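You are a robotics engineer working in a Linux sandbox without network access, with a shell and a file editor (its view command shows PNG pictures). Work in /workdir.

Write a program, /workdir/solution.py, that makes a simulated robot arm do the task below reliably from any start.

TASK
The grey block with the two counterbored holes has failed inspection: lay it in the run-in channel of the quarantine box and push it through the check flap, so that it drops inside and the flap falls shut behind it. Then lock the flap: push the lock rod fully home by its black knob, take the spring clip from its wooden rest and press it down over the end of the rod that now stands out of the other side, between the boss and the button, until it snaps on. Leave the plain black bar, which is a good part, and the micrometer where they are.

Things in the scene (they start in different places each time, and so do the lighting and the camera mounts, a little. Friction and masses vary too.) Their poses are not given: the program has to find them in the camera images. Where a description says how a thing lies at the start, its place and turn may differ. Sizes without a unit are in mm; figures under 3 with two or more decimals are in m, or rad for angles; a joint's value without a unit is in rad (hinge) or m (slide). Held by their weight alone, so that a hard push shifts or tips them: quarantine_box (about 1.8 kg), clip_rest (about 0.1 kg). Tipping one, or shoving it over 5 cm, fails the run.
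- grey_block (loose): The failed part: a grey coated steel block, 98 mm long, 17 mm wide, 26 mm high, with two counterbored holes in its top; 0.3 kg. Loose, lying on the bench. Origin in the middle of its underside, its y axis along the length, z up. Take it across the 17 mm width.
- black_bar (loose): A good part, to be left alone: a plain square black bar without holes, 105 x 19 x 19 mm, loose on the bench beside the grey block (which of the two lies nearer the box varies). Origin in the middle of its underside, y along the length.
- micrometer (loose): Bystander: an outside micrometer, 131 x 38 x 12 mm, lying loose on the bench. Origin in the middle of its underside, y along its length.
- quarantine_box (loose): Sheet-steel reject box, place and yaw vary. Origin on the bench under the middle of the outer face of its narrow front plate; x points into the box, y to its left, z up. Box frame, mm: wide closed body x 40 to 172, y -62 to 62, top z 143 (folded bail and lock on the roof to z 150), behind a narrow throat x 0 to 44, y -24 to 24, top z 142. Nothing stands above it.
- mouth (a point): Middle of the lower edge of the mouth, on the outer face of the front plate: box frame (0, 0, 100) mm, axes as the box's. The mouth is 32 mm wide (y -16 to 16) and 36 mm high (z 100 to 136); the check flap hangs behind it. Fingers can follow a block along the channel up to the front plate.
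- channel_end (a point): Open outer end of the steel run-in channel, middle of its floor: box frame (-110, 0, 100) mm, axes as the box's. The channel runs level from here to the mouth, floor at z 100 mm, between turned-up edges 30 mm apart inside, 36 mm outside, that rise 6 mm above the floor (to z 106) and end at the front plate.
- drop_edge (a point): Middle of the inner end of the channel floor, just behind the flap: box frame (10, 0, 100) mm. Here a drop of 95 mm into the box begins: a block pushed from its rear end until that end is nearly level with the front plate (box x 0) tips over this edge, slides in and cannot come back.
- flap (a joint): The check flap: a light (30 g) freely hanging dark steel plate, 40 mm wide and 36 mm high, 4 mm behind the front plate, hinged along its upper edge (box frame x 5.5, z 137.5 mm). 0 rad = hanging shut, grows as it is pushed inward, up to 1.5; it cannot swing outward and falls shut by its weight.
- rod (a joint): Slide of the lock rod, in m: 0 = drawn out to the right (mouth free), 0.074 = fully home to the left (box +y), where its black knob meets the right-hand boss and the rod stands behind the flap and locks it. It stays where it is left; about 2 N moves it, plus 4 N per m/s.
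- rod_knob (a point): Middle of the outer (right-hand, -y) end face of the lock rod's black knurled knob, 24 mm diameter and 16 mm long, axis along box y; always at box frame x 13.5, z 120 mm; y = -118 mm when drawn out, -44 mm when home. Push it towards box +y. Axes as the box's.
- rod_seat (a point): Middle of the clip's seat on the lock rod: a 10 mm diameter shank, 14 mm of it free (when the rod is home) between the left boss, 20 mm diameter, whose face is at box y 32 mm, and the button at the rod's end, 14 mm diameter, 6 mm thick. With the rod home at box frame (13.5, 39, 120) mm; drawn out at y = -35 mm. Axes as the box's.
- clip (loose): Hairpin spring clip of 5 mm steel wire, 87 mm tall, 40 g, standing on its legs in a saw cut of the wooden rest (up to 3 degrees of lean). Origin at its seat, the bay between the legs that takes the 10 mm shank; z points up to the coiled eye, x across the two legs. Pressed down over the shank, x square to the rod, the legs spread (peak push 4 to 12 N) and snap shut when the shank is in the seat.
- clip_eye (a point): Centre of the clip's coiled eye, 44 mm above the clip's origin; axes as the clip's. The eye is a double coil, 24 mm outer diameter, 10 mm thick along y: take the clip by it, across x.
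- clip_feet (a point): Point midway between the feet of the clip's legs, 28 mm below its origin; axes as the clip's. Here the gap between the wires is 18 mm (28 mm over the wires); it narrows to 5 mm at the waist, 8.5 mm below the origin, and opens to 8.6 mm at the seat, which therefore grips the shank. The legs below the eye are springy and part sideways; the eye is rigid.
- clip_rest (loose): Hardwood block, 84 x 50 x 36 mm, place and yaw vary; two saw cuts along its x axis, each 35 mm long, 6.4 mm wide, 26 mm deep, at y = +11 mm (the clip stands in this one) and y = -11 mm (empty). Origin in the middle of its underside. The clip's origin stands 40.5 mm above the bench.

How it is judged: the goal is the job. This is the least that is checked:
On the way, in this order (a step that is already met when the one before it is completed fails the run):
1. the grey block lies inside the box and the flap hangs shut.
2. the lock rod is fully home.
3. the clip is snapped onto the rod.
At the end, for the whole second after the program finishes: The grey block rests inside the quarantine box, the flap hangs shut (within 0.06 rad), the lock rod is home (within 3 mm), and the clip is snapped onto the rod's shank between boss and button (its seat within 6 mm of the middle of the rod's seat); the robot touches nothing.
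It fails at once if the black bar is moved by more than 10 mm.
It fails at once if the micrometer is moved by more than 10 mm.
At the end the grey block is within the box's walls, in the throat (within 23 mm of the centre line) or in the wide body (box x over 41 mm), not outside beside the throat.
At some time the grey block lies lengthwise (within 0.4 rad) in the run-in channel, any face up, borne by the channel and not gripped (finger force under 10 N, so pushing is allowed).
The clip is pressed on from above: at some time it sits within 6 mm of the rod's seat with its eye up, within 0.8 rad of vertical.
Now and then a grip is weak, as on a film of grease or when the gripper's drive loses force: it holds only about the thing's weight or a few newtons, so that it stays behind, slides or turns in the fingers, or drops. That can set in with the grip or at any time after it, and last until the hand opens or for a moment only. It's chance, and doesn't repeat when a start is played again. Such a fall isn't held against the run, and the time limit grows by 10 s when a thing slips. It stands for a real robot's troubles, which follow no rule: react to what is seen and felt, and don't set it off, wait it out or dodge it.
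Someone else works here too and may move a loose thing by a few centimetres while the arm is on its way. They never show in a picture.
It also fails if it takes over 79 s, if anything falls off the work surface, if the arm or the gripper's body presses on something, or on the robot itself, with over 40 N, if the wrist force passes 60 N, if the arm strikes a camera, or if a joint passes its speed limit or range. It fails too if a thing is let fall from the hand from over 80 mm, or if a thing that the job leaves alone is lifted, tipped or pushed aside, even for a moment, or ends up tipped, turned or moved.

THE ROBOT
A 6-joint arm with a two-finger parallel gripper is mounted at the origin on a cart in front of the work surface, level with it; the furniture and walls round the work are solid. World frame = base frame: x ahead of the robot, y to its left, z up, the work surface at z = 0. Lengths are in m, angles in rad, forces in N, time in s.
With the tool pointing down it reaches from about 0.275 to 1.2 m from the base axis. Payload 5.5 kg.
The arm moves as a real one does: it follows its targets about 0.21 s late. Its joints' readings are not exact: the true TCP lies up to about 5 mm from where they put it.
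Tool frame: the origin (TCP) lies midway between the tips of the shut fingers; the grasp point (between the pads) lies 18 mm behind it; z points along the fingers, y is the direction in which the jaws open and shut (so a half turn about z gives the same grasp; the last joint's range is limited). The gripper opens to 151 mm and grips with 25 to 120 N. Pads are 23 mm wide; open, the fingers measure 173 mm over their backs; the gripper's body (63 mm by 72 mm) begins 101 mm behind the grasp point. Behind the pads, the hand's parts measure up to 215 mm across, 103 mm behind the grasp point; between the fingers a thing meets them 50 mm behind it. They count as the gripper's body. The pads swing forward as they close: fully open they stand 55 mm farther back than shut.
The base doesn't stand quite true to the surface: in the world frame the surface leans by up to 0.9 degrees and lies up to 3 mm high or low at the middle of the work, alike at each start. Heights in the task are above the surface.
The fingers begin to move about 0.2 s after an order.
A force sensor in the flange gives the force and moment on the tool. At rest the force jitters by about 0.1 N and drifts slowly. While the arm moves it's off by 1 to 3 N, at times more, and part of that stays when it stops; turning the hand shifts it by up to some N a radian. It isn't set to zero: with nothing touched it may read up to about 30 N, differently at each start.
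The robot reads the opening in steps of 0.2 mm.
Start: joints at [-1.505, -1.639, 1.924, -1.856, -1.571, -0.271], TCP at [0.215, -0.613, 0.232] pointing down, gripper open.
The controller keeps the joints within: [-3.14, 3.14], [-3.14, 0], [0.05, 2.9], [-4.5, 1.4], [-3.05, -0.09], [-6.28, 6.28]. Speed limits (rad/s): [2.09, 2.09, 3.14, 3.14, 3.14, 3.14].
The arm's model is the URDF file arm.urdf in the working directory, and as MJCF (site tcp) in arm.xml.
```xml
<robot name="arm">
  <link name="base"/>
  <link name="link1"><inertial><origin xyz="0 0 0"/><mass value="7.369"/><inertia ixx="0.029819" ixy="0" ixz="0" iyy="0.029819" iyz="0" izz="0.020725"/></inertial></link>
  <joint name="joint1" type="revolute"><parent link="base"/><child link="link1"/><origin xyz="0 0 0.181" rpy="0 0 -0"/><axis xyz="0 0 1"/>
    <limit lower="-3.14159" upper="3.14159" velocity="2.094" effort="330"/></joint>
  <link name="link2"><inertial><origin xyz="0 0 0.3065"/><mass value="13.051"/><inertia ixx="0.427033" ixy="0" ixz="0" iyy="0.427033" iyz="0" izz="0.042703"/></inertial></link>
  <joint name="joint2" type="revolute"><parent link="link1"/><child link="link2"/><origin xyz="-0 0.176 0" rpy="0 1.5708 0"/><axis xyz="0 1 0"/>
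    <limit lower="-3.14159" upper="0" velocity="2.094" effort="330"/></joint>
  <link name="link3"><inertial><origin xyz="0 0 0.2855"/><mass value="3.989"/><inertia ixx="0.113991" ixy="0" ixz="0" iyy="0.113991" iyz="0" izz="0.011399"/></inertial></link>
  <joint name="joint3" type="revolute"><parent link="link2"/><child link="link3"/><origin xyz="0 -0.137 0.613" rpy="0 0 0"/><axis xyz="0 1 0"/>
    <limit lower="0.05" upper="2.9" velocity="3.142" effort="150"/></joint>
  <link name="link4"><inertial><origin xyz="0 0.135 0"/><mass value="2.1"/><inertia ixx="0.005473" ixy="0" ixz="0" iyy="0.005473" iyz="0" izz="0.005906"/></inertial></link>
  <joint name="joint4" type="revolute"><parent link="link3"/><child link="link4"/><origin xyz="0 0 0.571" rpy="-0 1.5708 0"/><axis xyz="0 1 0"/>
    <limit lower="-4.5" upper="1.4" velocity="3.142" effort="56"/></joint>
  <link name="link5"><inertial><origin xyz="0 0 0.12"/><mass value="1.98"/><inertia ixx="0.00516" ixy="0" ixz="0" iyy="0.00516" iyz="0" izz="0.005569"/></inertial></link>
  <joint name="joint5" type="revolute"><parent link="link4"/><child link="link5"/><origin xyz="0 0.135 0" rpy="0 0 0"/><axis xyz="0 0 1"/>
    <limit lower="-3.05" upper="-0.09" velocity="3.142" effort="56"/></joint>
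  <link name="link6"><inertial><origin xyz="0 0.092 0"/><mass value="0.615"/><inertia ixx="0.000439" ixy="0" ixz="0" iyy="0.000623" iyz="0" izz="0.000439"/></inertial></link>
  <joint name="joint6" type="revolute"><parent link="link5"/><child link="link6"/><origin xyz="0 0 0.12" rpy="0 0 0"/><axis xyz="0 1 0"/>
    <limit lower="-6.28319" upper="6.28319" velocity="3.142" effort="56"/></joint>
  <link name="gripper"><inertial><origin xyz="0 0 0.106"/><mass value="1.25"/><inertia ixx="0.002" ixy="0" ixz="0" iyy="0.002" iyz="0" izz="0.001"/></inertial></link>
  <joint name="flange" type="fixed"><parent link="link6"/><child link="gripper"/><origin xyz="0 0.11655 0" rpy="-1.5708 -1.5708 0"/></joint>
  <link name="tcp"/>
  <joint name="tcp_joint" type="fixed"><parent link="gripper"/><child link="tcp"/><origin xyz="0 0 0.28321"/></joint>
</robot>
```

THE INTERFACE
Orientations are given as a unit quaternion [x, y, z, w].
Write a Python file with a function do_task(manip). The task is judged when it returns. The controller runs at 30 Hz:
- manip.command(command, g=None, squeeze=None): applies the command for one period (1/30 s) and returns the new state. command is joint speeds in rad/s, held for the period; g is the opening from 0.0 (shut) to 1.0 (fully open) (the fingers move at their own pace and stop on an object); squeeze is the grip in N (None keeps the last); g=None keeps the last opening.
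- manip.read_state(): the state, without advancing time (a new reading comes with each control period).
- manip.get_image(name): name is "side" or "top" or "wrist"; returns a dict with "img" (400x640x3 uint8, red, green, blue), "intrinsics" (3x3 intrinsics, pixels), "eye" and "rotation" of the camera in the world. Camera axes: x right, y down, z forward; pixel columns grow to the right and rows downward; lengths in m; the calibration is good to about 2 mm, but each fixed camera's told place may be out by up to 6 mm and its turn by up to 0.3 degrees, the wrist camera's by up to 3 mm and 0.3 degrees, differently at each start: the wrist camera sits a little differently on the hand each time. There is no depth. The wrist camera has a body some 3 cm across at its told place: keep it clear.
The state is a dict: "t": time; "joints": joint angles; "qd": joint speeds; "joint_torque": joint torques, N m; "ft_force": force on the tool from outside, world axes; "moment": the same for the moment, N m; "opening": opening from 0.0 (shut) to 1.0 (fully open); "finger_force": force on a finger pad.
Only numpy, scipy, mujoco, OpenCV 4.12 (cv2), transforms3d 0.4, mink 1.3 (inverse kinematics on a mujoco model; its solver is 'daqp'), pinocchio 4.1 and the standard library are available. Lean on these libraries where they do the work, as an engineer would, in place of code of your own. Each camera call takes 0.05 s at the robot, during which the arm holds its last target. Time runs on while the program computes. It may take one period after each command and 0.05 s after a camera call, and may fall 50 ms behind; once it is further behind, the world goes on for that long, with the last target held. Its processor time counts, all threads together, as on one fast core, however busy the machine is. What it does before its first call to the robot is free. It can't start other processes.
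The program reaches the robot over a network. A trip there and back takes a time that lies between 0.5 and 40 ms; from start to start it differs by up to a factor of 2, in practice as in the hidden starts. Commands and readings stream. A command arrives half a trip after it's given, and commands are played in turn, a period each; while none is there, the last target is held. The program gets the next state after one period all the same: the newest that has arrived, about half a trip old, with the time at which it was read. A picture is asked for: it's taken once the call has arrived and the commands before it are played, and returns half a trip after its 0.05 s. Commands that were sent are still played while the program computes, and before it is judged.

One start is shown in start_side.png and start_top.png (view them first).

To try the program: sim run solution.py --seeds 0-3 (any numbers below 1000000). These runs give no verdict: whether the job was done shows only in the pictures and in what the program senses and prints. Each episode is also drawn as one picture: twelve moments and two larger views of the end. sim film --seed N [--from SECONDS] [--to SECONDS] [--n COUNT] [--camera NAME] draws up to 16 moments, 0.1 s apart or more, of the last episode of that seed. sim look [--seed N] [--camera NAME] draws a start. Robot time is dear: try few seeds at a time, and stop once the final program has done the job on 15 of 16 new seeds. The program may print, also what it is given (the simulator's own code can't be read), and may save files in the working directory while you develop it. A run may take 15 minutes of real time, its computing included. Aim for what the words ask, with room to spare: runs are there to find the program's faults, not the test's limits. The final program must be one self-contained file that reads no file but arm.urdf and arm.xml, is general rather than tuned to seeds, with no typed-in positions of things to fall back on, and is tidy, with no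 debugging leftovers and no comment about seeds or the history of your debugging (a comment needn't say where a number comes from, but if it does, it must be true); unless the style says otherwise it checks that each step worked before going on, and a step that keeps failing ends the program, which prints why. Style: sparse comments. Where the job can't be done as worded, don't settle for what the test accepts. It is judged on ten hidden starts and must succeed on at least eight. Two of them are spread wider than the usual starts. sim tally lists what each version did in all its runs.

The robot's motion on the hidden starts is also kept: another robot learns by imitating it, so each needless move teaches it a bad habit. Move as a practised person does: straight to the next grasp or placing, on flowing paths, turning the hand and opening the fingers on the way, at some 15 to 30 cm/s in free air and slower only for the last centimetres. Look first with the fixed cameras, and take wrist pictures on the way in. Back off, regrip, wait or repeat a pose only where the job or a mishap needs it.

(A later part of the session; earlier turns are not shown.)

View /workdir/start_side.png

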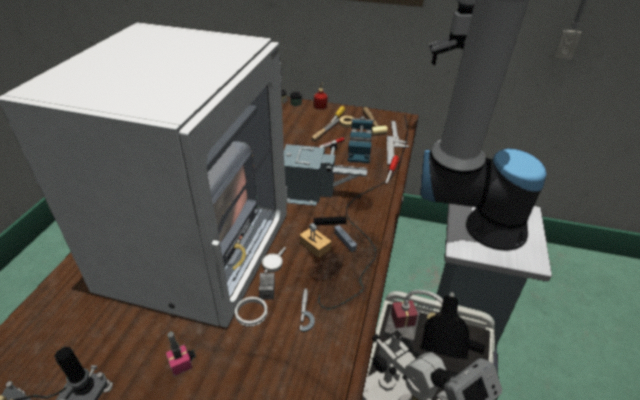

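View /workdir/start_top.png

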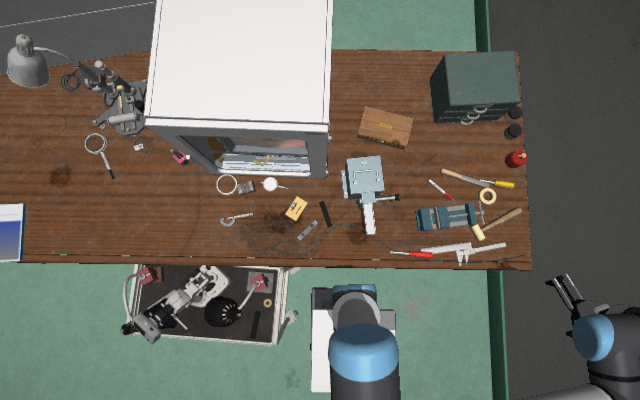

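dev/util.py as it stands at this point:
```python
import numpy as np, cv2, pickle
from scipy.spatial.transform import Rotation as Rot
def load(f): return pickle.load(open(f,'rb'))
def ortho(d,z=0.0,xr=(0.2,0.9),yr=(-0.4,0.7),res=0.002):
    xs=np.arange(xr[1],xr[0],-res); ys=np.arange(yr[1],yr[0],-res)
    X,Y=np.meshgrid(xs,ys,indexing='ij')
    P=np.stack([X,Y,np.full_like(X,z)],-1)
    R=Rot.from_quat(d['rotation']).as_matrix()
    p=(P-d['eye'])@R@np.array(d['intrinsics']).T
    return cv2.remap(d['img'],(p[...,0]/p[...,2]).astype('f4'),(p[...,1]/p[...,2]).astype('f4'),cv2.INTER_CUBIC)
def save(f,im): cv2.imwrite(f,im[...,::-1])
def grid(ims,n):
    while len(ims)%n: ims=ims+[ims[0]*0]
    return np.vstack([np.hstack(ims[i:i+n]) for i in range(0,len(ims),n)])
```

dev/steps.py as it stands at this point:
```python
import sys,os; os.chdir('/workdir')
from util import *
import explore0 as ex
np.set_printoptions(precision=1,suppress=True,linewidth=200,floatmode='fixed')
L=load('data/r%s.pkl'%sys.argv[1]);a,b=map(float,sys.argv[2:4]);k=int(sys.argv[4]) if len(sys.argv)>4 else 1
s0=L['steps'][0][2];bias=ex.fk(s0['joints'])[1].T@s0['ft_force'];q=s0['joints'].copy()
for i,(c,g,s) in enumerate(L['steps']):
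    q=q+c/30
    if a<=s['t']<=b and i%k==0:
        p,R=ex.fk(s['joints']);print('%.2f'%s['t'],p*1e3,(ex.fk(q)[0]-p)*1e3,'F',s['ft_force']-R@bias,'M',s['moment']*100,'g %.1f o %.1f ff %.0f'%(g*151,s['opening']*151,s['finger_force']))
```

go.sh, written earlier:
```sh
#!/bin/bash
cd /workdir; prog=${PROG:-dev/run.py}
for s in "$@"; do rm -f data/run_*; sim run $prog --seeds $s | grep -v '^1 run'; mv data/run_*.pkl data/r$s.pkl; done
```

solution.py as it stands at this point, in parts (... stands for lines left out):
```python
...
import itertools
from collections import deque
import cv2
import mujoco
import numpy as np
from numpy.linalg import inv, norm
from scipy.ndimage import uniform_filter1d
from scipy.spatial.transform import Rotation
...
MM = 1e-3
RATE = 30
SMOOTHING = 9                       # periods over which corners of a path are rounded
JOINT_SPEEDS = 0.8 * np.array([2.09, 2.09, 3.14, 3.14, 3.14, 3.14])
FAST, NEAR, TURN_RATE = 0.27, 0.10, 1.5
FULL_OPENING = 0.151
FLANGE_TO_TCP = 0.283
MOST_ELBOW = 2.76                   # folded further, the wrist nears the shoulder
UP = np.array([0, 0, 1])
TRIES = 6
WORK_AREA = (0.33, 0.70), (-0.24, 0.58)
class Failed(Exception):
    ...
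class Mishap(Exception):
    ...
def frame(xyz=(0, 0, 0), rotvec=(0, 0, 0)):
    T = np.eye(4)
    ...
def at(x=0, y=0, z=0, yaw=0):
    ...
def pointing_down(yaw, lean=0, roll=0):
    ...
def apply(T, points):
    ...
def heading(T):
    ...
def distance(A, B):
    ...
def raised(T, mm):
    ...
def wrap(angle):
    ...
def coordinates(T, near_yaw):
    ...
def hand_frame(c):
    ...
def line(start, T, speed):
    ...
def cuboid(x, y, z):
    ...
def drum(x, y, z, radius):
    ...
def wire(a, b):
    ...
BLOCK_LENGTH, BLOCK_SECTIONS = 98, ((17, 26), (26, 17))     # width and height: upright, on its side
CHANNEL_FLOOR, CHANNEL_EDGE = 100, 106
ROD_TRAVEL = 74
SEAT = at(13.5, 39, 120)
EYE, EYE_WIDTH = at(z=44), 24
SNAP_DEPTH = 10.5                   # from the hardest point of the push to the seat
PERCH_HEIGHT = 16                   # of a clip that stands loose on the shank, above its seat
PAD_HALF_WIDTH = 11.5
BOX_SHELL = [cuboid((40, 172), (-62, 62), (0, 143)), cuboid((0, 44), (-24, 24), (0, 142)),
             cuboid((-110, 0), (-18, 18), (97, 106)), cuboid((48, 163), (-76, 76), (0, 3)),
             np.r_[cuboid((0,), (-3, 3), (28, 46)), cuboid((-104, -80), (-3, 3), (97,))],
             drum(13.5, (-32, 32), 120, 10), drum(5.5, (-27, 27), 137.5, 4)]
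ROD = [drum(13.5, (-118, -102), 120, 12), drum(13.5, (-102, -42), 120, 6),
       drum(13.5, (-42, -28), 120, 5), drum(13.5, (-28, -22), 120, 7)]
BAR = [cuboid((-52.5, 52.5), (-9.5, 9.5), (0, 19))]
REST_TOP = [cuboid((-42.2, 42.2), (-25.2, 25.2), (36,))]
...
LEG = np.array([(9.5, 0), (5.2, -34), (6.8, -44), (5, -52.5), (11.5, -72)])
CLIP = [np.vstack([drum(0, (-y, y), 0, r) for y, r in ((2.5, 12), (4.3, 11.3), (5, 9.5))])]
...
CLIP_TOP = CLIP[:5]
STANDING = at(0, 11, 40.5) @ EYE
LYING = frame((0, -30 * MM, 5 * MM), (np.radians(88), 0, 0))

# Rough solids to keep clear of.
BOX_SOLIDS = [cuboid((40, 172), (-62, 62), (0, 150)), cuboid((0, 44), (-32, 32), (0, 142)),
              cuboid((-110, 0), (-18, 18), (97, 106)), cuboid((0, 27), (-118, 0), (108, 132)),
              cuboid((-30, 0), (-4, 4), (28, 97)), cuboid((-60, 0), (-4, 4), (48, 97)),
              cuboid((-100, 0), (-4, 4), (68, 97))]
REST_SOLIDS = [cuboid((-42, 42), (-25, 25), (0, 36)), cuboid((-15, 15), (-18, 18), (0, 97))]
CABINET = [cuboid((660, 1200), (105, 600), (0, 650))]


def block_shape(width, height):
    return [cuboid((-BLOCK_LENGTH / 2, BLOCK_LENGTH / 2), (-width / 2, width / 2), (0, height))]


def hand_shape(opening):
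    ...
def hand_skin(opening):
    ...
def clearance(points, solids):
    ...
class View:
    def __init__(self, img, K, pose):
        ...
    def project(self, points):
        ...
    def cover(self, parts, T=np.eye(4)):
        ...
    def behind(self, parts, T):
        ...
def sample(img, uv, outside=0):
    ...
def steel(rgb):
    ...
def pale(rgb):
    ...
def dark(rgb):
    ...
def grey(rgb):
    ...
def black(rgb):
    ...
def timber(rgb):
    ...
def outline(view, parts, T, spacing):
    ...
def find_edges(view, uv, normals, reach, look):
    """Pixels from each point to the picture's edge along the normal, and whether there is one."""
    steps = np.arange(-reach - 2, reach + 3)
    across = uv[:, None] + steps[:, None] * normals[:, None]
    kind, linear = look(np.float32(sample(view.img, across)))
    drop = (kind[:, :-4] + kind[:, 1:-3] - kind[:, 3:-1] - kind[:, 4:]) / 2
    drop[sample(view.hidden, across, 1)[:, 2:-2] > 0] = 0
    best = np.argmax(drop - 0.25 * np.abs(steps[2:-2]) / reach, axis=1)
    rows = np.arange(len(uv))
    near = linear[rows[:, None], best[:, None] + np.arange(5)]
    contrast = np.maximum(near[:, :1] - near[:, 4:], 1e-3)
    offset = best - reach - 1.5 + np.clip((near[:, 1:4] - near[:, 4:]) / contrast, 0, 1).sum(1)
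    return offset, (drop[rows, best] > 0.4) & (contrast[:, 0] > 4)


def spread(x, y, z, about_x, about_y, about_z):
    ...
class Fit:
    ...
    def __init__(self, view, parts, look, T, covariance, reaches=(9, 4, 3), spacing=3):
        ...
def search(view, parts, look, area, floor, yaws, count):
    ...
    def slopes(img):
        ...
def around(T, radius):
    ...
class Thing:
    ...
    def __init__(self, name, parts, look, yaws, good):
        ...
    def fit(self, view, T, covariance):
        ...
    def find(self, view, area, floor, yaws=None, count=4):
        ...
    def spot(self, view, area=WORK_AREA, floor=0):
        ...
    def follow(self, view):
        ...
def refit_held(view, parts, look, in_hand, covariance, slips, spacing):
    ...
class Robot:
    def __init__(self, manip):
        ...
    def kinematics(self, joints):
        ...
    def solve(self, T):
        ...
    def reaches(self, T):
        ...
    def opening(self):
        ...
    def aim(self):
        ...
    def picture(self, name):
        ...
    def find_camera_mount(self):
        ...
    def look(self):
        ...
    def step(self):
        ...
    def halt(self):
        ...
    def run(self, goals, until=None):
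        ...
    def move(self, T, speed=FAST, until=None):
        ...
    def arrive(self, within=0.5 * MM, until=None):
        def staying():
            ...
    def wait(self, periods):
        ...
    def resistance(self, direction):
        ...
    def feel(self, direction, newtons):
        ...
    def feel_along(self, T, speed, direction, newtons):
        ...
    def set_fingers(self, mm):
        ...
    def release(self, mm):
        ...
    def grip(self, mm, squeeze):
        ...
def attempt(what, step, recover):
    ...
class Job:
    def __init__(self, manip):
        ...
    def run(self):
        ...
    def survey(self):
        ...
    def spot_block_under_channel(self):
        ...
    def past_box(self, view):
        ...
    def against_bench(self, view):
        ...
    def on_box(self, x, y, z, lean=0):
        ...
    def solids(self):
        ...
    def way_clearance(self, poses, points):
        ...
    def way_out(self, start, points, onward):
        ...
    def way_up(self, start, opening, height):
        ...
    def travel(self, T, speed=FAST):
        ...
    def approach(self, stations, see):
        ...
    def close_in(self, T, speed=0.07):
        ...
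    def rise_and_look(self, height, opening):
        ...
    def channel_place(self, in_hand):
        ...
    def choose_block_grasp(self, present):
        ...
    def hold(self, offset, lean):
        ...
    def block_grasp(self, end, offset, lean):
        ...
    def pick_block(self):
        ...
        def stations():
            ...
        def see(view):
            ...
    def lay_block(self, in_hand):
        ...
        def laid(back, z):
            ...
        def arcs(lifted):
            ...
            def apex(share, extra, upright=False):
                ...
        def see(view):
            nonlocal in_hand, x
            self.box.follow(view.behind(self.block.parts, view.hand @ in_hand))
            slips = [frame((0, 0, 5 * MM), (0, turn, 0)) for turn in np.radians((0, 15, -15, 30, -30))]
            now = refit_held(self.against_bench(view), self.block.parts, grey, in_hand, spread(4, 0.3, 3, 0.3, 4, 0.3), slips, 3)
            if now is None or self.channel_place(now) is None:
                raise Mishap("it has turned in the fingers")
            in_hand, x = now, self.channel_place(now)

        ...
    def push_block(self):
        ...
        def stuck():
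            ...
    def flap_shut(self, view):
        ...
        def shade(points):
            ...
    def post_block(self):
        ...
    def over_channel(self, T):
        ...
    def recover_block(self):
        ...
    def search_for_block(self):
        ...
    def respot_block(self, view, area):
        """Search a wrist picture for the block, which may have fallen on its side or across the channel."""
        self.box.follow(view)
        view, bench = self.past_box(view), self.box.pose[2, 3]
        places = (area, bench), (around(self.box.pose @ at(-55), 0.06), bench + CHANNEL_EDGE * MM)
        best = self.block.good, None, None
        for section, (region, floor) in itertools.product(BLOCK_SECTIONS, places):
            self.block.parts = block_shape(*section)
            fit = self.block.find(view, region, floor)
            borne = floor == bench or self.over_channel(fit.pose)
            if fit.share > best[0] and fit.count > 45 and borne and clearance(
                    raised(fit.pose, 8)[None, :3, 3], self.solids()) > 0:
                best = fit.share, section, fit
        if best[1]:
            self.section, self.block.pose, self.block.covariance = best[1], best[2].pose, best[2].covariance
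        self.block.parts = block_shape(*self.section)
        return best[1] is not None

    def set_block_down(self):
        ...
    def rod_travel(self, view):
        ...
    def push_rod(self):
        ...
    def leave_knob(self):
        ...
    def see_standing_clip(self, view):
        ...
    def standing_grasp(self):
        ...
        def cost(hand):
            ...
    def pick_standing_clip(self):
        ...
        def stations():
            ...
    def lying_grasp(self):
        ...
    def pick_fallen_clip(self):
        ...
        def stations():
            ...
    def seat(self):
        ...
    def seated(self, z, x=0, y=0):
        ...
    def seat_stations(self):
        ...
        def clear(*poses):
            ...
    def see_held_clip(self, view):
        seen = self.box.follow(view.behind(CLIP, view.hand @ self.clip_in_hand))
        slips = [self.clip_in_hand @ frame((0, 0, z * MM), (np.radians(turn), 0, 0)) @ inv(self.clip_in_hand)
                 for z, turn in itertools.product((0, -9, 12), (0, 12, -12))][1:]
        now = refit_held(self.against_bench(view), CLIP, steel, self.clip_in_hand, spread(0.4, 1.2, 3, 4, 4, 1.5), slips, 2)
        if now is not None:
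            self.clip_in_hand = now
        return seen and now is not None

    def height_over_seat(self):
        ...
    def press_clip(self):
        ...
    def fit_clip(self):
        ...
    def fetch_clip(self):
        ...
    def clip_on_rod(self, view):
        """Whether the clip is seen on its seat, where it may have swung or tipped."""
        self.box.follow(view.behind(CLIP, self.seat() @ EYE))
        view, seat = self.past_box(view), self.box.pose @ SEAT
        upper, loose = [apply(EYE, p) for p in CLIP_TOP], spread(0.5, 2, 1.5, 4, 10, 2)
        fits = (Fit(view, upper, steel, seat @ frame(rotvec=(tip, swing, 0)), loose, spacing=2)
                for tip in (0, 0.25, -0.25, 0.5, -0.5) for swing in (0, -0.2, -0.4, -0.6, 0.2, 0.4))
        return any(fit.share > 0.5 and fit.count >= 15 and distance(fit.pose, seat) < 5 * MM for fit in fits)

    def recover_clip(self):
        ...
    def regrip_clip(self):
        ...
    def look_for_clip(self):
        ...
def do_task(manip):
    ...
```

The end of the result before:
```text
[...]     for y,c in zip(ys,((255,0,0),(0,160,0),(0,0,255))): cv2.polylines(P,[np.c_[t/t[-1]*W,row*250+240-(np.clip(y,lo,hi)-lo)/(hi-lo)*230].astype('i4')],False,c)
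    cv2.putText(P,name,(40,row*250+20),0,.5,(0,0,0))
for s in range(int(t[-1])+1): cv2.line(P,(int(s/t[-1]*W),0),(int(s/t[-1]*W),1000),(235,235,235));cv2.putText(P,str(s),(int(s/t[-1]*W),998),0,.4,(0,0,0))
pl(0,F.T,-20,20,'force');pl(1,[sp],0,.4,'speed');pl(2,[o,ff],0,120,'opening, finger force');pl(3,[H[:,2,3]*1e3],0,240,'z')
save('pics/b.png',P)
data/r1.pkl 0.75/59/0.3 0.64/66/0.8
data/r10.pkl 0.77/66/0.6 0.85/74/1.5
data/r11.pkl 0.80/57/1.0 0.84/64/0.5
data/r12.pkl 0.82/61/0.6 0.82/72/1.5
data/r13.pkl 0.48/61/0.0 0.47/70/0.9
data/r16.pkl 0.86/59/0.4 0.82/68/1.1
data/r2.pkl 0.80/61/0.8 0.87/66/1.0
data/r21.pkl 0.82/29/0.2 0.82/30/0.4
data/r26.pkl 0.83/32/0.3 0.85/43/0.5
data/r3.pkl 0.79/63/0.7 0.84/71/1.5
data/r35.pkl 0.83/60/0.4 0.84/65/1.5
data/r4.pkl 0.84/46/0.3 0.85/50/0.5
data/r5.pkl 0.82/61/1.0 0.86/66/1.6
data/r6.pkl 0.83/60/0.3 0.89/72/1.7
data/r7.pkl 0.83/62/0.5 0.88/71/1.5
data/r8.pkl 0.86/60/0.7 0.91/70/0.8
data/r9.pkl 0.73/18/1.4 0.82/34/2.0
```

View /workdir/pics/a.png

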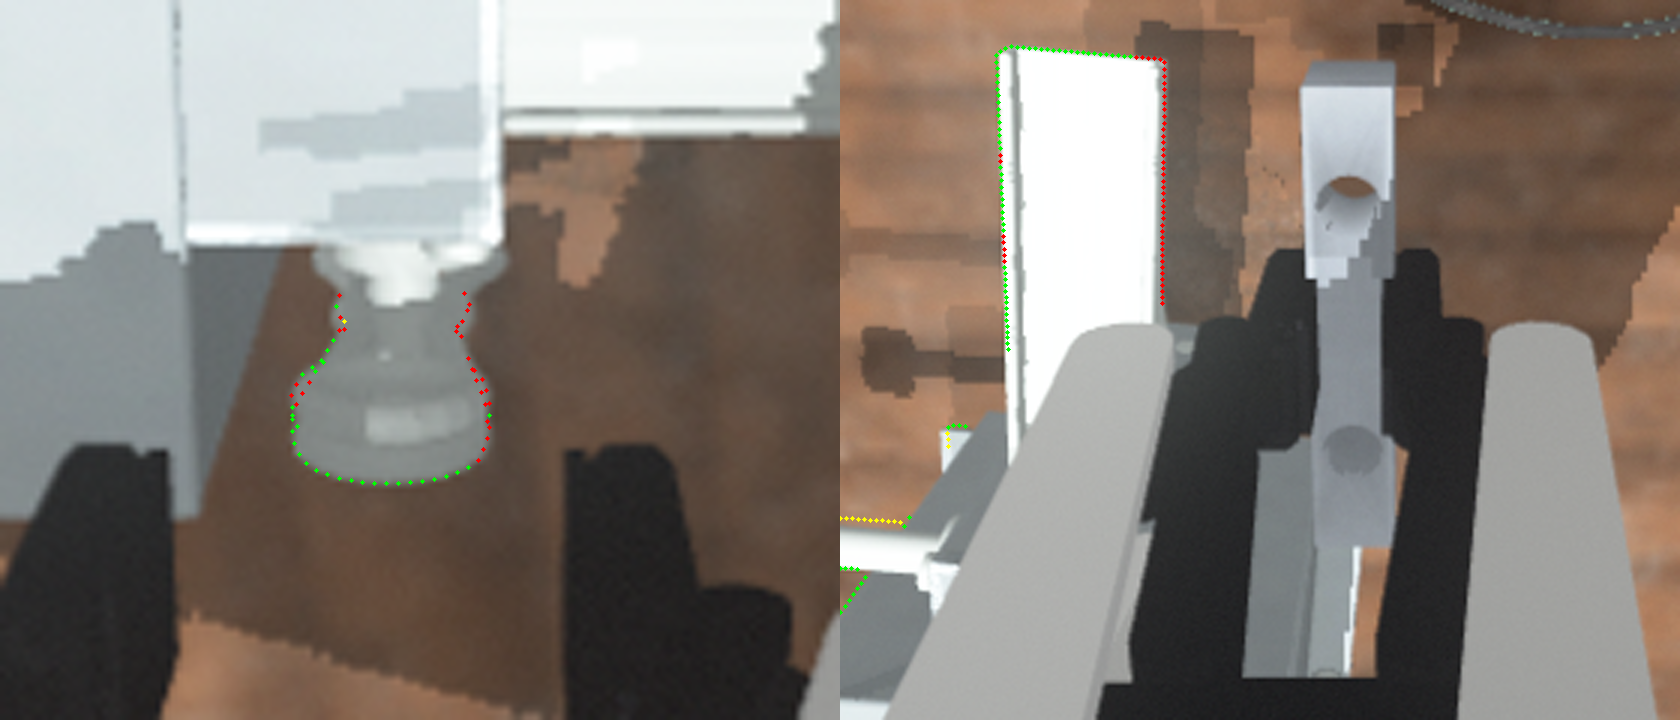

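```bash
cd /workdir/dev && cat > t_thr.py <<'E'
import sys,os; sys.path.insert(0,'/workdir'); os.chdir('/workdir');sys.path.insert(0,'dev')
from util import *
import glob,types,collections
src=open('solution.py').read()
rng=np.random.default_rng(0)
mods={}
for th in (.4,.3,.22):
    m=types.ModuleType('m');exec(src.replace('drop[rows, best] > 0.4','drop[rows, best] > %g'%th),m.__dict__);mods[th]=m
R=collections.defaultdict(list)
for sd in (2,4,5,6,7,8,10,11,12,13,16,21,26,35):
    L=load('data/r%d.pkl'%sd);best={}
    for f in L['fits']:
        k=(f['i'],f['look'],len(f['parts']))
        if f['hand'] is not None and f['count']>30 and f['share']>.4 and (k not in best or f['share']>best[k]['share']): best[k]=f
    for k,f in best.items():
        d=L['pics'][f['i']][2];a=rng.uniform(0,6.28);row=[]
        for th,S in mods.items():
            v=S.View(d['img'],d['intrinsics'],f['cam']);v.hidden=np.unpackbits(f['hid']).reshape(400,640)
            g=S.Fit(v,f['parts'],getattr(S,f['look']),f['T'],S.spread(2,2,1,.3,.3,1))
            b=S.Fit(v,f['parts'],getattr(S,f['look']),S.at(35*np.cos(a),35*np.sin(a))@f['T']@S.at(yaw=.3),S.spread(5,5,1,.3,.3,4))
            row+=[g.share,b.share]
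        R[k[1:]].append(row+[sd])
np.set_printoptions(precision=2,suppress=True,linewidth=200)
for k,r in R.items():
    r=np.array(r);print(k,len(r),'good min',r[:,0:6:2].min(0),'p10',np.percentile(r[:,0:6:2],10,axis=0),'med',np.median(r[:,0:6:2],0),'| bad p90',np.percentile(r[:,1:6:2],90,axis=0),'max',r[:,1:6:2].max(0))
E
OMP_NUM_THREADS=1 python3 t_thr.py; cat t_start.py | head -40
```

```text
('steel', 11) 203 good min [0.4  0.42 0.42] p10 [0.65 0.68 0.68] med [0.79 0.8  0.81] | bad p90 [0.18 0.17 0.16] max [0.78 0.84 0.83]
('grey', 1) 116 good min [0.57 0.65 0.66] p10 [0.78 0.85 0.89] med [0.93 0.94 0.94] | bad p90 [0.57 0.56 0.55] max [0.73 0.74 0.74]
('steel', 2) 14 good min [0.64 0.72 0.72] p10 [0.73 0.73 0.74] med [0.78 0.8  0.8 ] | bad p90 [0.06 0.1  0.1 ] max [0.1  0.12 0.12]
('timber', 1) 48 good min [0.67 0.67 0.67] p10 [0.69 0.69 0.69] med [0.93 0.93 0.94] | bad p90 [0.22 0.21 0.22] max [0.38 0.54 0.39]
('steel', 5) 52 good min [0.39 0.67 0.68] p10 [0.57 0.75 0.77] med [0.79 0.8  0.82] | bad p90 [0.09 0.15 0.15] max [0.2  0.22 0.23]
('steel', 9) 43 good min [0.78 0.78 0.78] p10 [0.87 0.87 0.87] med [0.93 0.93 0.93] | bad p90 [0.07 0.12 0.08] max [0.25 0.23 0.23]
('black', 1) 16 good min [0.89 0.89 0.9 ] p10 [0.9  0.9  0.91] med [0.92 0.95 0.95] | bad p90 [0.54 0.55 0.55] max [0.58 0.61 0.6 ]
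import sys,os,time; sys.path.insert(0,'/workdir'); os.chdir('/workdir')
from util import *
import solution as S
np.set_printoptions(precision=0,suppress=True,linewidth=200)
class Fake:
    def __init__(s,d): s.d=d
    def read_state(s): return s.d['state']
    def get_image(s,n): return s.d[n]
for i in range(36):
    d=load('data/s%d.pkl'%i);t=time.process_time()
    j=S.Job(Fake(d));r=j.robot
    try:
        j.survey();t=time.process_time()-t;t1=time.process_time()
        o=j.choose_block_grasp(None);g=j.block_grasp(*o);w=j.way_up(g,31,170);t1=time.process_time()-t1
        j.clip=j.rest.pose@S.STANDING;c=S.coordinates(j.standing_grasp(),-1.5)
        print(i,'%.2f %.3f'%(t,t1),'off %d lean %.0f yaw %.0f'%(o[1],np.degrees(o[2]),np.degrees(S.heading(g))),'room %.0f'%(1e3*S.clearance(S.apply(g,S.hand_skin(.031)),j.solids())),'slide',(w[0]-g)[:3,3]*1e3,'x',j.channel_place(np.linalg.inv(j.hold(*o[1:]))),'clip',c[:2]*1e3,np.degrees(c[3:]), j.bar.pose is None)
    except S.Failed as e: print(i,e)
```

```bash
cd /workdir && OMP_NUM_THREADS=1 python3 dev/t_start.py | cut -d' ' -f1,4- > /tmp/a.txt
python3 - <<'E'
s=open('solution.py').read()
s=s.replace("drop[rows, best] > 0.4","drop[rows, best] > 0.25")
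a="upper, loose = [apply(EYE, p) for p in CLIP_TOP], spread(0.5, 2, 1.5, 4, 10, 2)"
assert a in s
s=s.replace(a,"parts, loose = [apply(EYE, p) for p in CLIP], spread(0.5, 2, 1.5, 4, 10, 2)").replace("Fit(view, upper, steel","Fit(view, parts, steel")
open('solution.py','w').write(s)
E
OMP_NUM_THREADS=1 python3 dev/t_start.py | cut -d' ' -f1,4- > /tmp/b.txt; cat /tmp/b.txt; diff /tmp/a.txt /tmp/b.txt | grep '^<'; cd dev; python3 steps.py 13 8.5 10.5 3
```

```text
0 off 0 lean 0 yaw -119 room 57 slide [ 0.  0. 45.] x -58 clip [539. 296.] [-84.   0.   0.] False
1 off 0 lean 0 yaw -147 room 30 slide [ 0.  0. 45.] x -58 clip [502. 326.] [-82.   0.   0.] False
2 off 0 lean 0 yaw -100 room 113 slide [ 0.  0. 45.] x -58 clip [512. 428.] [-98.   0.   0.] False
3 off -14 lean -15 yaw -119 room 9 slide [ 0.  0. 45.] x -58 clip [446. 370.] [-88.   0.   0.] False
4 off 0 lean 0 yaw -145 room 51 slide [ 0.  0. 45.] x -58 clip [461. 418.] [-95.   0.   0.] False
5 off 0 lean 0 yaw 175 room 37 slide [ 0.  0. 45.] x -58 clip [438. 312.] [-89.   0.   0.] False
6 off 0 lean 0 yaw 147 room 47 slide [ 0.  0. 45.] x -58 clip [486. 420.] [-94.   0.   0.] False
7 off 0 lean 0 yaw 179 room 76 slide [ 0.  0. 45.] x -58 clip [436. 381.] [-77.   0.   0.] False
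8 off 14 lean 30 yaw -74 room 14 slide [-25. -31.  25.] x -58 clip [566. 215.] [-100.    0.    0.] False
9 off 0 lean 0 yaw -176 room 75 slide [ 0.  0. 45.] x -58 clip [441. 455.] [-75.   0.   0.] False
10 off 0 lean 0 yaw -40 room 41 slide [ 0.  0. 45.] x -58 clip [460. 392.] [-85.   0.   0.] False
11 off 28 lean 30 yaw -145 room 14 slide [-39.   8.  25.] x -58 clip [531. 269.] [-96.   0.   0.] False
12 off 0 lean 0 yaw -164 room 96 slide [ 0.  0. 45.] x -58 clip [439. 418.] [-75.   0.   0.] False
13 off 0 lean 0 yaw -159 room 31 slide [ 0.  0. 45.] x -58 clip [472. 288.] [-115.    0.    0.] False
14 off 0 lean 0 yaw -71 room 62 slide [ 0.  0. 45.] x -58 clip [516. 228.] [-80.   0.   0.] False
15 off 0 lean 0 yaw -109 room 28 slide [ 0.  0. 45.] x -58 clip [482. 193.] [-93.   0.   0.] False
16 off 0 lean 0 yaw 126 room 13 slide [ 0.  0. 45.] x -58 clip [433. 220.] [-90.   0.   0.] False
17 off 0 lean 0 yaw -157 room 129 slide [ 0.  0. 45.] x -58 clip [406. 416.] [-94.   0.   0.] False
18 off 0 lean 0 yaw -42 room 50 slide [ 0.  0. 45.] x -58 clip [463. 303.] [-76.   0.   0.] False
19 off -14 lean -30 yaw -71 room 13 slide [-11.  16.  25.] x -58 clip [417. 418.] [-77.   0.   0.] False
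20 off 0 lean 0 yaw -78 room 41 slide [ 0.  0. 45.] x -58 clip [445. 301.] [-76.   0.   0.] False
21 off 28 lean 30 yaw 155 room 19 slide [ 0.  0. 45.] x -58 clip [491. 380.] [-120.    0.    0.] False
22 off 0 lean 0 yaw -108 room 43 slide [ 0.  0. 45.] x -58 clip [445. 269.] [-87.   0.   0.] False
23 off 0 lean 0 yaw -92 room 100 slide [ 0.  0. 45.] x -58 clip [434. 324.] [-107.    0.    0.] False
24 off 0 lean 0 yaw -45 room 66 slide [ 0.  0. 45.] x -58 clip [457. 415.] [-111.    0.    0.] False
25 off 0 lean 0 yaw -79 room 32 slide [ 0.  0. 45.] x -58 clip [369. 207.] [-91.   0.   0.] False
26 off 0 lean 0 yaw -167 room 47 slide [ 0.  0. 45.] x -58 clip [578. 253.] [-108.    0.    0.] False
27 off 0 lean 0 yaw -159 room 88 slide [ 0.  0. 45.] x -58 clip [421. 451.] [-93.   0.   0.] False
28 off 0 lean 0 yaw -111 room 29 slide [ 0.  0. 45.] x -58 clip [425. 309.] [-53.   0.  -0.] False
29 off 0 lean 0 yaw -103 room 68 slide [ 0.  0. 45.] x -58 clip [380. 311.] [-66.   0.   0.] False
30 off 0 lean 0 yaw -180 room 68 slide [ 0.  0. 45.] x -58 clip [479. 292.] [-120.    0.    0.] False
31 off 0 lean 0 yaw -157 room 16 slide [ 0.  0. 45.] x -58 clip [489. 178.] [-132.    0.    0.] False
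32 off -28 lean 0 yaw -159 room 14 slide [ 0.  0. 45.] x -58 clip [470. 385.] [-88.   0.   0.] False
33 off 0 lean 0 yaw -152 room 29 slide [ 0.  0. 45.] x -58 clip [443. 259.] [-86.   0.   0.] False
34 off 0 lean 0 yaw -132 room 55 slide [ 0.  0. 45.] x -58 clip [502. 278.] [-80.   0.   0.] False
35 off 0 lean 0 yaw -66 room 25 slide [ 0.  0. 45.] x -58 clip [368. 373.] [-63.   0.   0.] False
< 10 off 0 lean 0 yaw -40 room 42 slide [ 0.  0. 45.] x -58 clip [460. 392.] [-85.   0.   0.] False
< 13 off 0 lean 0 yaw -159 room 32 slide [ 0.  0. 45.] x -58 clip [472. 288.] [-115.    0.    0.] False
< 32 off -28 lean 0 yaw -159 room 14 slide [-13.  15.  25.] x -58 clip [470. 385.] [-88.   0.   0.] False
8.58 [515.7 -59.2 139.6] [ -1.6 -29.4  -1.6] F [-6.0 14.3 -3.3] M [-13.9  -6.7  37.9] g 0.0 o 12.8 ff 62
8.68 [515.0 -73.8 138.8] [  1.1 -25.9  -4.4] F [-5.4 14.5 -1.4] M [-7.3 -3.5 37.0] g 0.0 o 12.8 ff 62
8.78 [515.5 -86.6 136.7] [  4.6 -17.8  -7.9] F [-5.8 15.3 -1.8] M [-17.3   0.1  39.0] g 0.0 o 12.8 ff 62
8.88 [517.6 -95.8 133.0] [  6.4  -9.0 -10.5] F [-7.0 14.3 -1.7] M [-21.1  -5.3  39.8] g 21.0 o 12.8 ff 62
8.98 [ 520.5 -100.8  127.9] [  5.4  -4.2 -10.7] F [-6.1 14.8 -2.4] M [-14.3 -10.7  39.1] g 21.0 o 12.8 ff 62
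9.08 [ 523.1 -103.2  122.6] [ 2.9 -1.8 -9.1] F [-6.1 15.4  0.4] M [ -6.8 -12.9  39.8] g 21.0 o 20.3 ff 0
9.18 [ 524.7 -104.2  118.4] [-0.8  0.5  2.7] F [-5.0 14.7 -1.5] M [ -9.4 -19.7  36.9] g 31.0 o 20.9 ff 0
9.28 [ 524.4 -104.0  118.5] [-0.6  0.4  2.6] F [-5.9 14.4 -0.4] M [-2.3 -8.2 36.6] g 31.0 o 20.9 ff 0
9.38 [ 524.2 -103.9  119.8] [-0.3  0.2  1.3] F [-5.9 15.0 -1.2] M [ 0.4 -2.1 36.8] g 31.0 o 18.5 ff 0
9.48 [ 524.1 -103.8  120.5] [-0.8  0.2  0.4] F [-5.7 14.8 -0.5] M [-1.2 -6.8 36.2] g 31.0 o 30.9 ff 0
9.58 [ 523.6 -103.7  120.8] [-5.3  0.6 -0.6] F [-5.4 14.6 -0.2] M [ -2.2 -12.2  37.0] g 31.0 o 30.9 ff 0
9.68 [ 521.2 -103.5  120.6] [-13.0   1.4  -2.0] F [-4.2 14.7  1.1] M [ -2.8 -21.2  36.4] g 31.0 o 30.9 ff 0
9.78 [ 515.2 -102.9  119.7] [-21.5   2.2  -3.4] F [-4.6 15.1  1.6] M [ -3.6 -24.2  37.7] g 31.0 o 30.9 ff 0
9.88 [ 505.1 -101.9  118.2] [-26.5   2.8  -4.2] F [-4.5 15.4  1.0] M [ -3.2 -21.1  37.7] g 31.0 o 30.9 ff 0
9.98 [ 492.4 -100.7  116.3] [-27.1   2.9  -4.4] F [-5.1 14.6  0.9] M [ -2.9 -15.1  34.5] g 31.0 o 30.9 ff 0
10.08 [479.0 -99.4 114.3] [-22.2   2.4  -3.7] F [-5.4 14.6  0.6] M [-1.3 -5.4 37.4] g 31.0 o 30.9 ff 0
10.18 [467.8 -98.3 112.5] [-14.3   1.6  -2.4] F [-5.6 15.9 -1.1] M [-0.2  1.1 38.7] g 31.0 o 30.9 ff 0
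10.28 [460.3 -97.4 111.3] [-6.2  0.7 -1.4] F [-6.4 15.4  0.6] M [-0.3  2.0 39.3] g 0.0 o 30.9 ff 0
10.38 [456.8 -97.1 110.5] [-1.0  0.1 -1.1] F [-5.9 14.7  0.5] M [-1.1 -5.1 37.0] g 0.0 o 30.9 ff 0
10.48 [456.0 -97.0 110.0] [ 2.7 -0.3 -1.2] F [-5.7 14.9  0.3] M [-0.9 -7.8 37.1] g 0.0 o 16.7 ff 0
```

```bash
cd /workdir/dev && OMP_NUM_THREADS=1 python3 - <<'E'
import sys,os,time; sys.path.insert(0,'/workdir'); os.chdir('/workdir');sys.path.insert(0,'dev')
from util import *
import solution as S
np.set_printoptions(precision=2,suppress=True,linewidth=200)
class Fake:
    def __init__(s,d): s.d=d
    def read_state(s): return s.d['state']
    def get_image(s,n): return s.d[n]
R=[];sh=[]
for i in range(36):
    d=load('data/s%d.pkl'%i);j=S.Job(Fake(d));t=time.process_time();j.survey();t=time.process_time()-t
    R.append([v for th in (j.box,j.block,j.bar,j.rest) for v in (*th.pose[:2,3],S.heading(th.pose))]+[t])
    top=j.robot.picture('top');b=j.box.find(top,S.WORK_AREA,0).share;top=j.past_box(top)
    sh.append([b]+[th.find(top,S.WORK_AREA,0).share for th in (j.block,j.bar,j.rest)])
R=np.array(R);print(R.min(0));print(R.max(0));print(np.sort(R[:,2]));print(np.sort(sh,0)[:5].T)
E
```

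```text
[ 0.52 -0.17 -0.19  0.44 -0.05 -1.61  0.38 -0.04 -0.51  0.37  0.17 -0.73  0.49]
[0.62 0.03 0.18 0.6  0.26 1.4  0.58 0.31 0.55 0.58 0.44 0.65 0.54]
[-0.19 -0.19 -0.18 -0.18 -0.17 -0.17 -0.17 -0.17 -0.16 -0.16 -0.14 -0.13 -0.11 -0.1  -0.1  -0.09 -0.09 -0.07 -0.06 -0.06 -0.05 -0.05 -0.05 -0.01  0.    0.01  0.03  0.04  0.06  0.06  0.08  0.11  0.11
  0.15  0.18  0.18]
[[0.89 0.9  0.9  0.9  0.91]
 [0.54 0.84 0.87 0.89 0.89]
 [0.87 0.89 0.9  0.91 0.91]
 [0.82 0.84 0.85 0.86 0.86]]
```

```bash
cd /workdir && sed -i 's/^WORK_AREA = .*/WORK_AREA = (0.30, 0.70), (-0.30, 0.58)/' solution.py && OMP_NUM_THREADS=1 python3 dev/t_start.py > /tmp/c0.txt; cut -d' ' -f1,4- /tmp/c0.txt > /tmp/c.txt; diff /tmp/b.txt /tmp/c.txt; cut -d' ' -f2 /tmp/c0.txt | sort | tail -2; awk 'length>120{print FILENAME":"FNR": "length}' solution.py; python3 - <<'E'
import ast,collections,re
s=open('/workdir/solution.py').read();t=ast.parse(s)
names=set()
for n in ast.walk(t):
    if isinstance(n,(ast.FunctionDef,ast.ClassDef)): names.add(n.name)
    if isinstance(n,ast.Name) and isinstance(n.ctx,ast.Store): names.add(n.id)
    if isinstance(n,ast.Attribute) and isinstance(n.ctx,ast.Store): names.add(n.attr)
    if isinstance(n,ast.arg): names.add(n.arg)
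print([n for n in names if len(re.findall(r'\b%s\b'%n,s))<2])
E
```

```text
9c9
< 8 off 14 lean 30 yaw -74 room 14 slide [-25. -31.  25.] x -58 clip [566. 215.] [-100.    0.    0.] False
---
> 8 off 14 lean 30 yaw -74 room 13 slide [-25. -31.  25.] x -58 clip [566. 215.] [-100.    0.    0.] False
11c11
< 10 off 0 lean 0 yaw -40 room 41 slide [ 0.  0. 45.] x -58 clip [460. 392.] [-85.   0.   0.] False
---
> 10 off 0 lean 0 yaw -40 room 42 slide [ 0.  0. 45.] x -58 clip [460. 392.] [-84.   0.   0.] False
17c17
< 16 off 0 lean 0 yaw 126 room 13 slide [ 0.  0. 45.] x -58 clip [433. 220.] [-90.   0.   0.] False
---
> 16 off 0 lean 0 yaw 126 room 14 slide [ 0.  0. 45.] x -58 clip [433. 220.] [-90.   0.   0.] False
30c30
< 29 off 0 lean 0 yaw -103 room 68 slide [ 0.  0. 45.] x -58 clip [380. 311.] [-66.   0.   0.] False
---
> 29 off 0 lean 0 yaw -103 room 69 slide [ 0.  0. 45.] x -58 clip [380. 311.] [-66.   0.   0.] False
32,33c32,33
< 31 off 0 lean 0 yaw -157 room 16 slide [ 0.  0. 45.] x -58 clip [489. 178.] [-132.    0.    0.] False
< 32 off -28 lean 0 yaw -159 room 14 slide [ 0.  0. 45.] x -58 clip [470. 385.] [-88.   0.   0.] False
---
> 31 off 0 lean 0 yaw -157 room 16 slide [ 0.  0. 45.] x -58 clip [489. 178.] [-132.    0.   -0.] False
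> 32 off -28 lean 0 yaw -159 room 14 slide [ 0.  0. 45.] x -58 clip [471. 385.] [-88.   0.   0.] False
0.60
0.60
solution.py:828: 129
solution.py:1094: 124
['do_task']
```

```bash
cd /workdir && python3 - <<'E'
s=open('solution.py').read()
def rep(a,b):
    global s
    assert s.count(a)==1,a
    s=s.replace(a,b)
rep('''            now = refit_held(self.against_bench(view), self.block.parts, grey, in_hand, spread(4, 0.3, 3, 0.3, 4, 0.3), slips, 3)
''','''            play = spread(4, 0.3, 3, 0.3, 4, 0.3)
            now = refit_held(self.against_bench(view), self.block.parts, grey, in_hand, play, slips, 3)
''')
rep('''        now = refit_held(self.against_bench(view), CLIP, steel, self.clip_in_hand, spread(0.4, 1.2, 3, 4, 4, 1.5), slips, 2)
''','''        play = spread(0.4, 1.2, 3, 4, 4, 1.5)
        now = refit_held(self.against_bench(view), CLIP, steel, self.clip_in_hand, play, slips, 2)
''')
rep('''            borne = floor == bench or self.over_channel(fit.pose)
            if fit.share > best[0] and fit.count > 45 and borne and clearance(
                    raised(fit.pose, 8)[None, :3, 3], self.solids()) > 0:
''','''            borne = floor == bench or self.over_channel(fit.pose)
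            apart = clearance(raised(fit.pose, 8)[None, :3, 3], self.solids()) > 0
            if fit.share > best[0] and fit.count > 45 and borne and apart:
''')
rep("WORK_AREA = (0.30, 0.70), (-0.30, 0.58)","WORK_AREA = (0.30, 0.70), (-0.30, 0.58)     # world x and y of the stretch of bench that is searched")
rep("CABINET = [cuboid((660, 1200), (105, 600), (0, 650))]","CABINET = [cuboid((660, 1200), (105, 600), (0, 650))]       # fixed furniture, in the world frame")
open('solution.py','w').write(s)
E
echo "block near 40" > dev/mode; PROG=dev/slip.py dev/go.sh 14;  echo "clip z 115" > dev/mode; PROG=dev/slip.py dev/go.sh 15
```

```text
seed 14: ran (30.92 s, 1.38 s of it while the program computed)
  peaks (forces smoothed over 0.04 s; joint_speed as a share of its limit): {'wrist_N': 36.61, 'joint_speed': 0.37}
  printed:
    harness slip at 8.1
    Posting the grey block: it slipped out of the fingers
    Posting the grey block: the hand met something in its way
    Fitting the clip: it is not seen on the rod
    Stopped: the clip is seen neither on the rod, nor in its rest, nor on the bench.
seed 14 drawn, picture: /workdir/pics/film_66_14.png
seed 15: ran (33.58 s, 0.68 s of it while the program computed)
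  peaks (forces smoothed over 0.04 s; joint_speed as a share of its limit): {'wrist_N': 13.68, 'joint_speed': 0.8}
  printed:
    harness slip at 19.8
    Fitting the clip: it slipped out of the fingers
    Done: the block is in the box, the rod is home and the clip is on.
seed 15 drawn, picture: /workdir/pics/film_67_15.png
```

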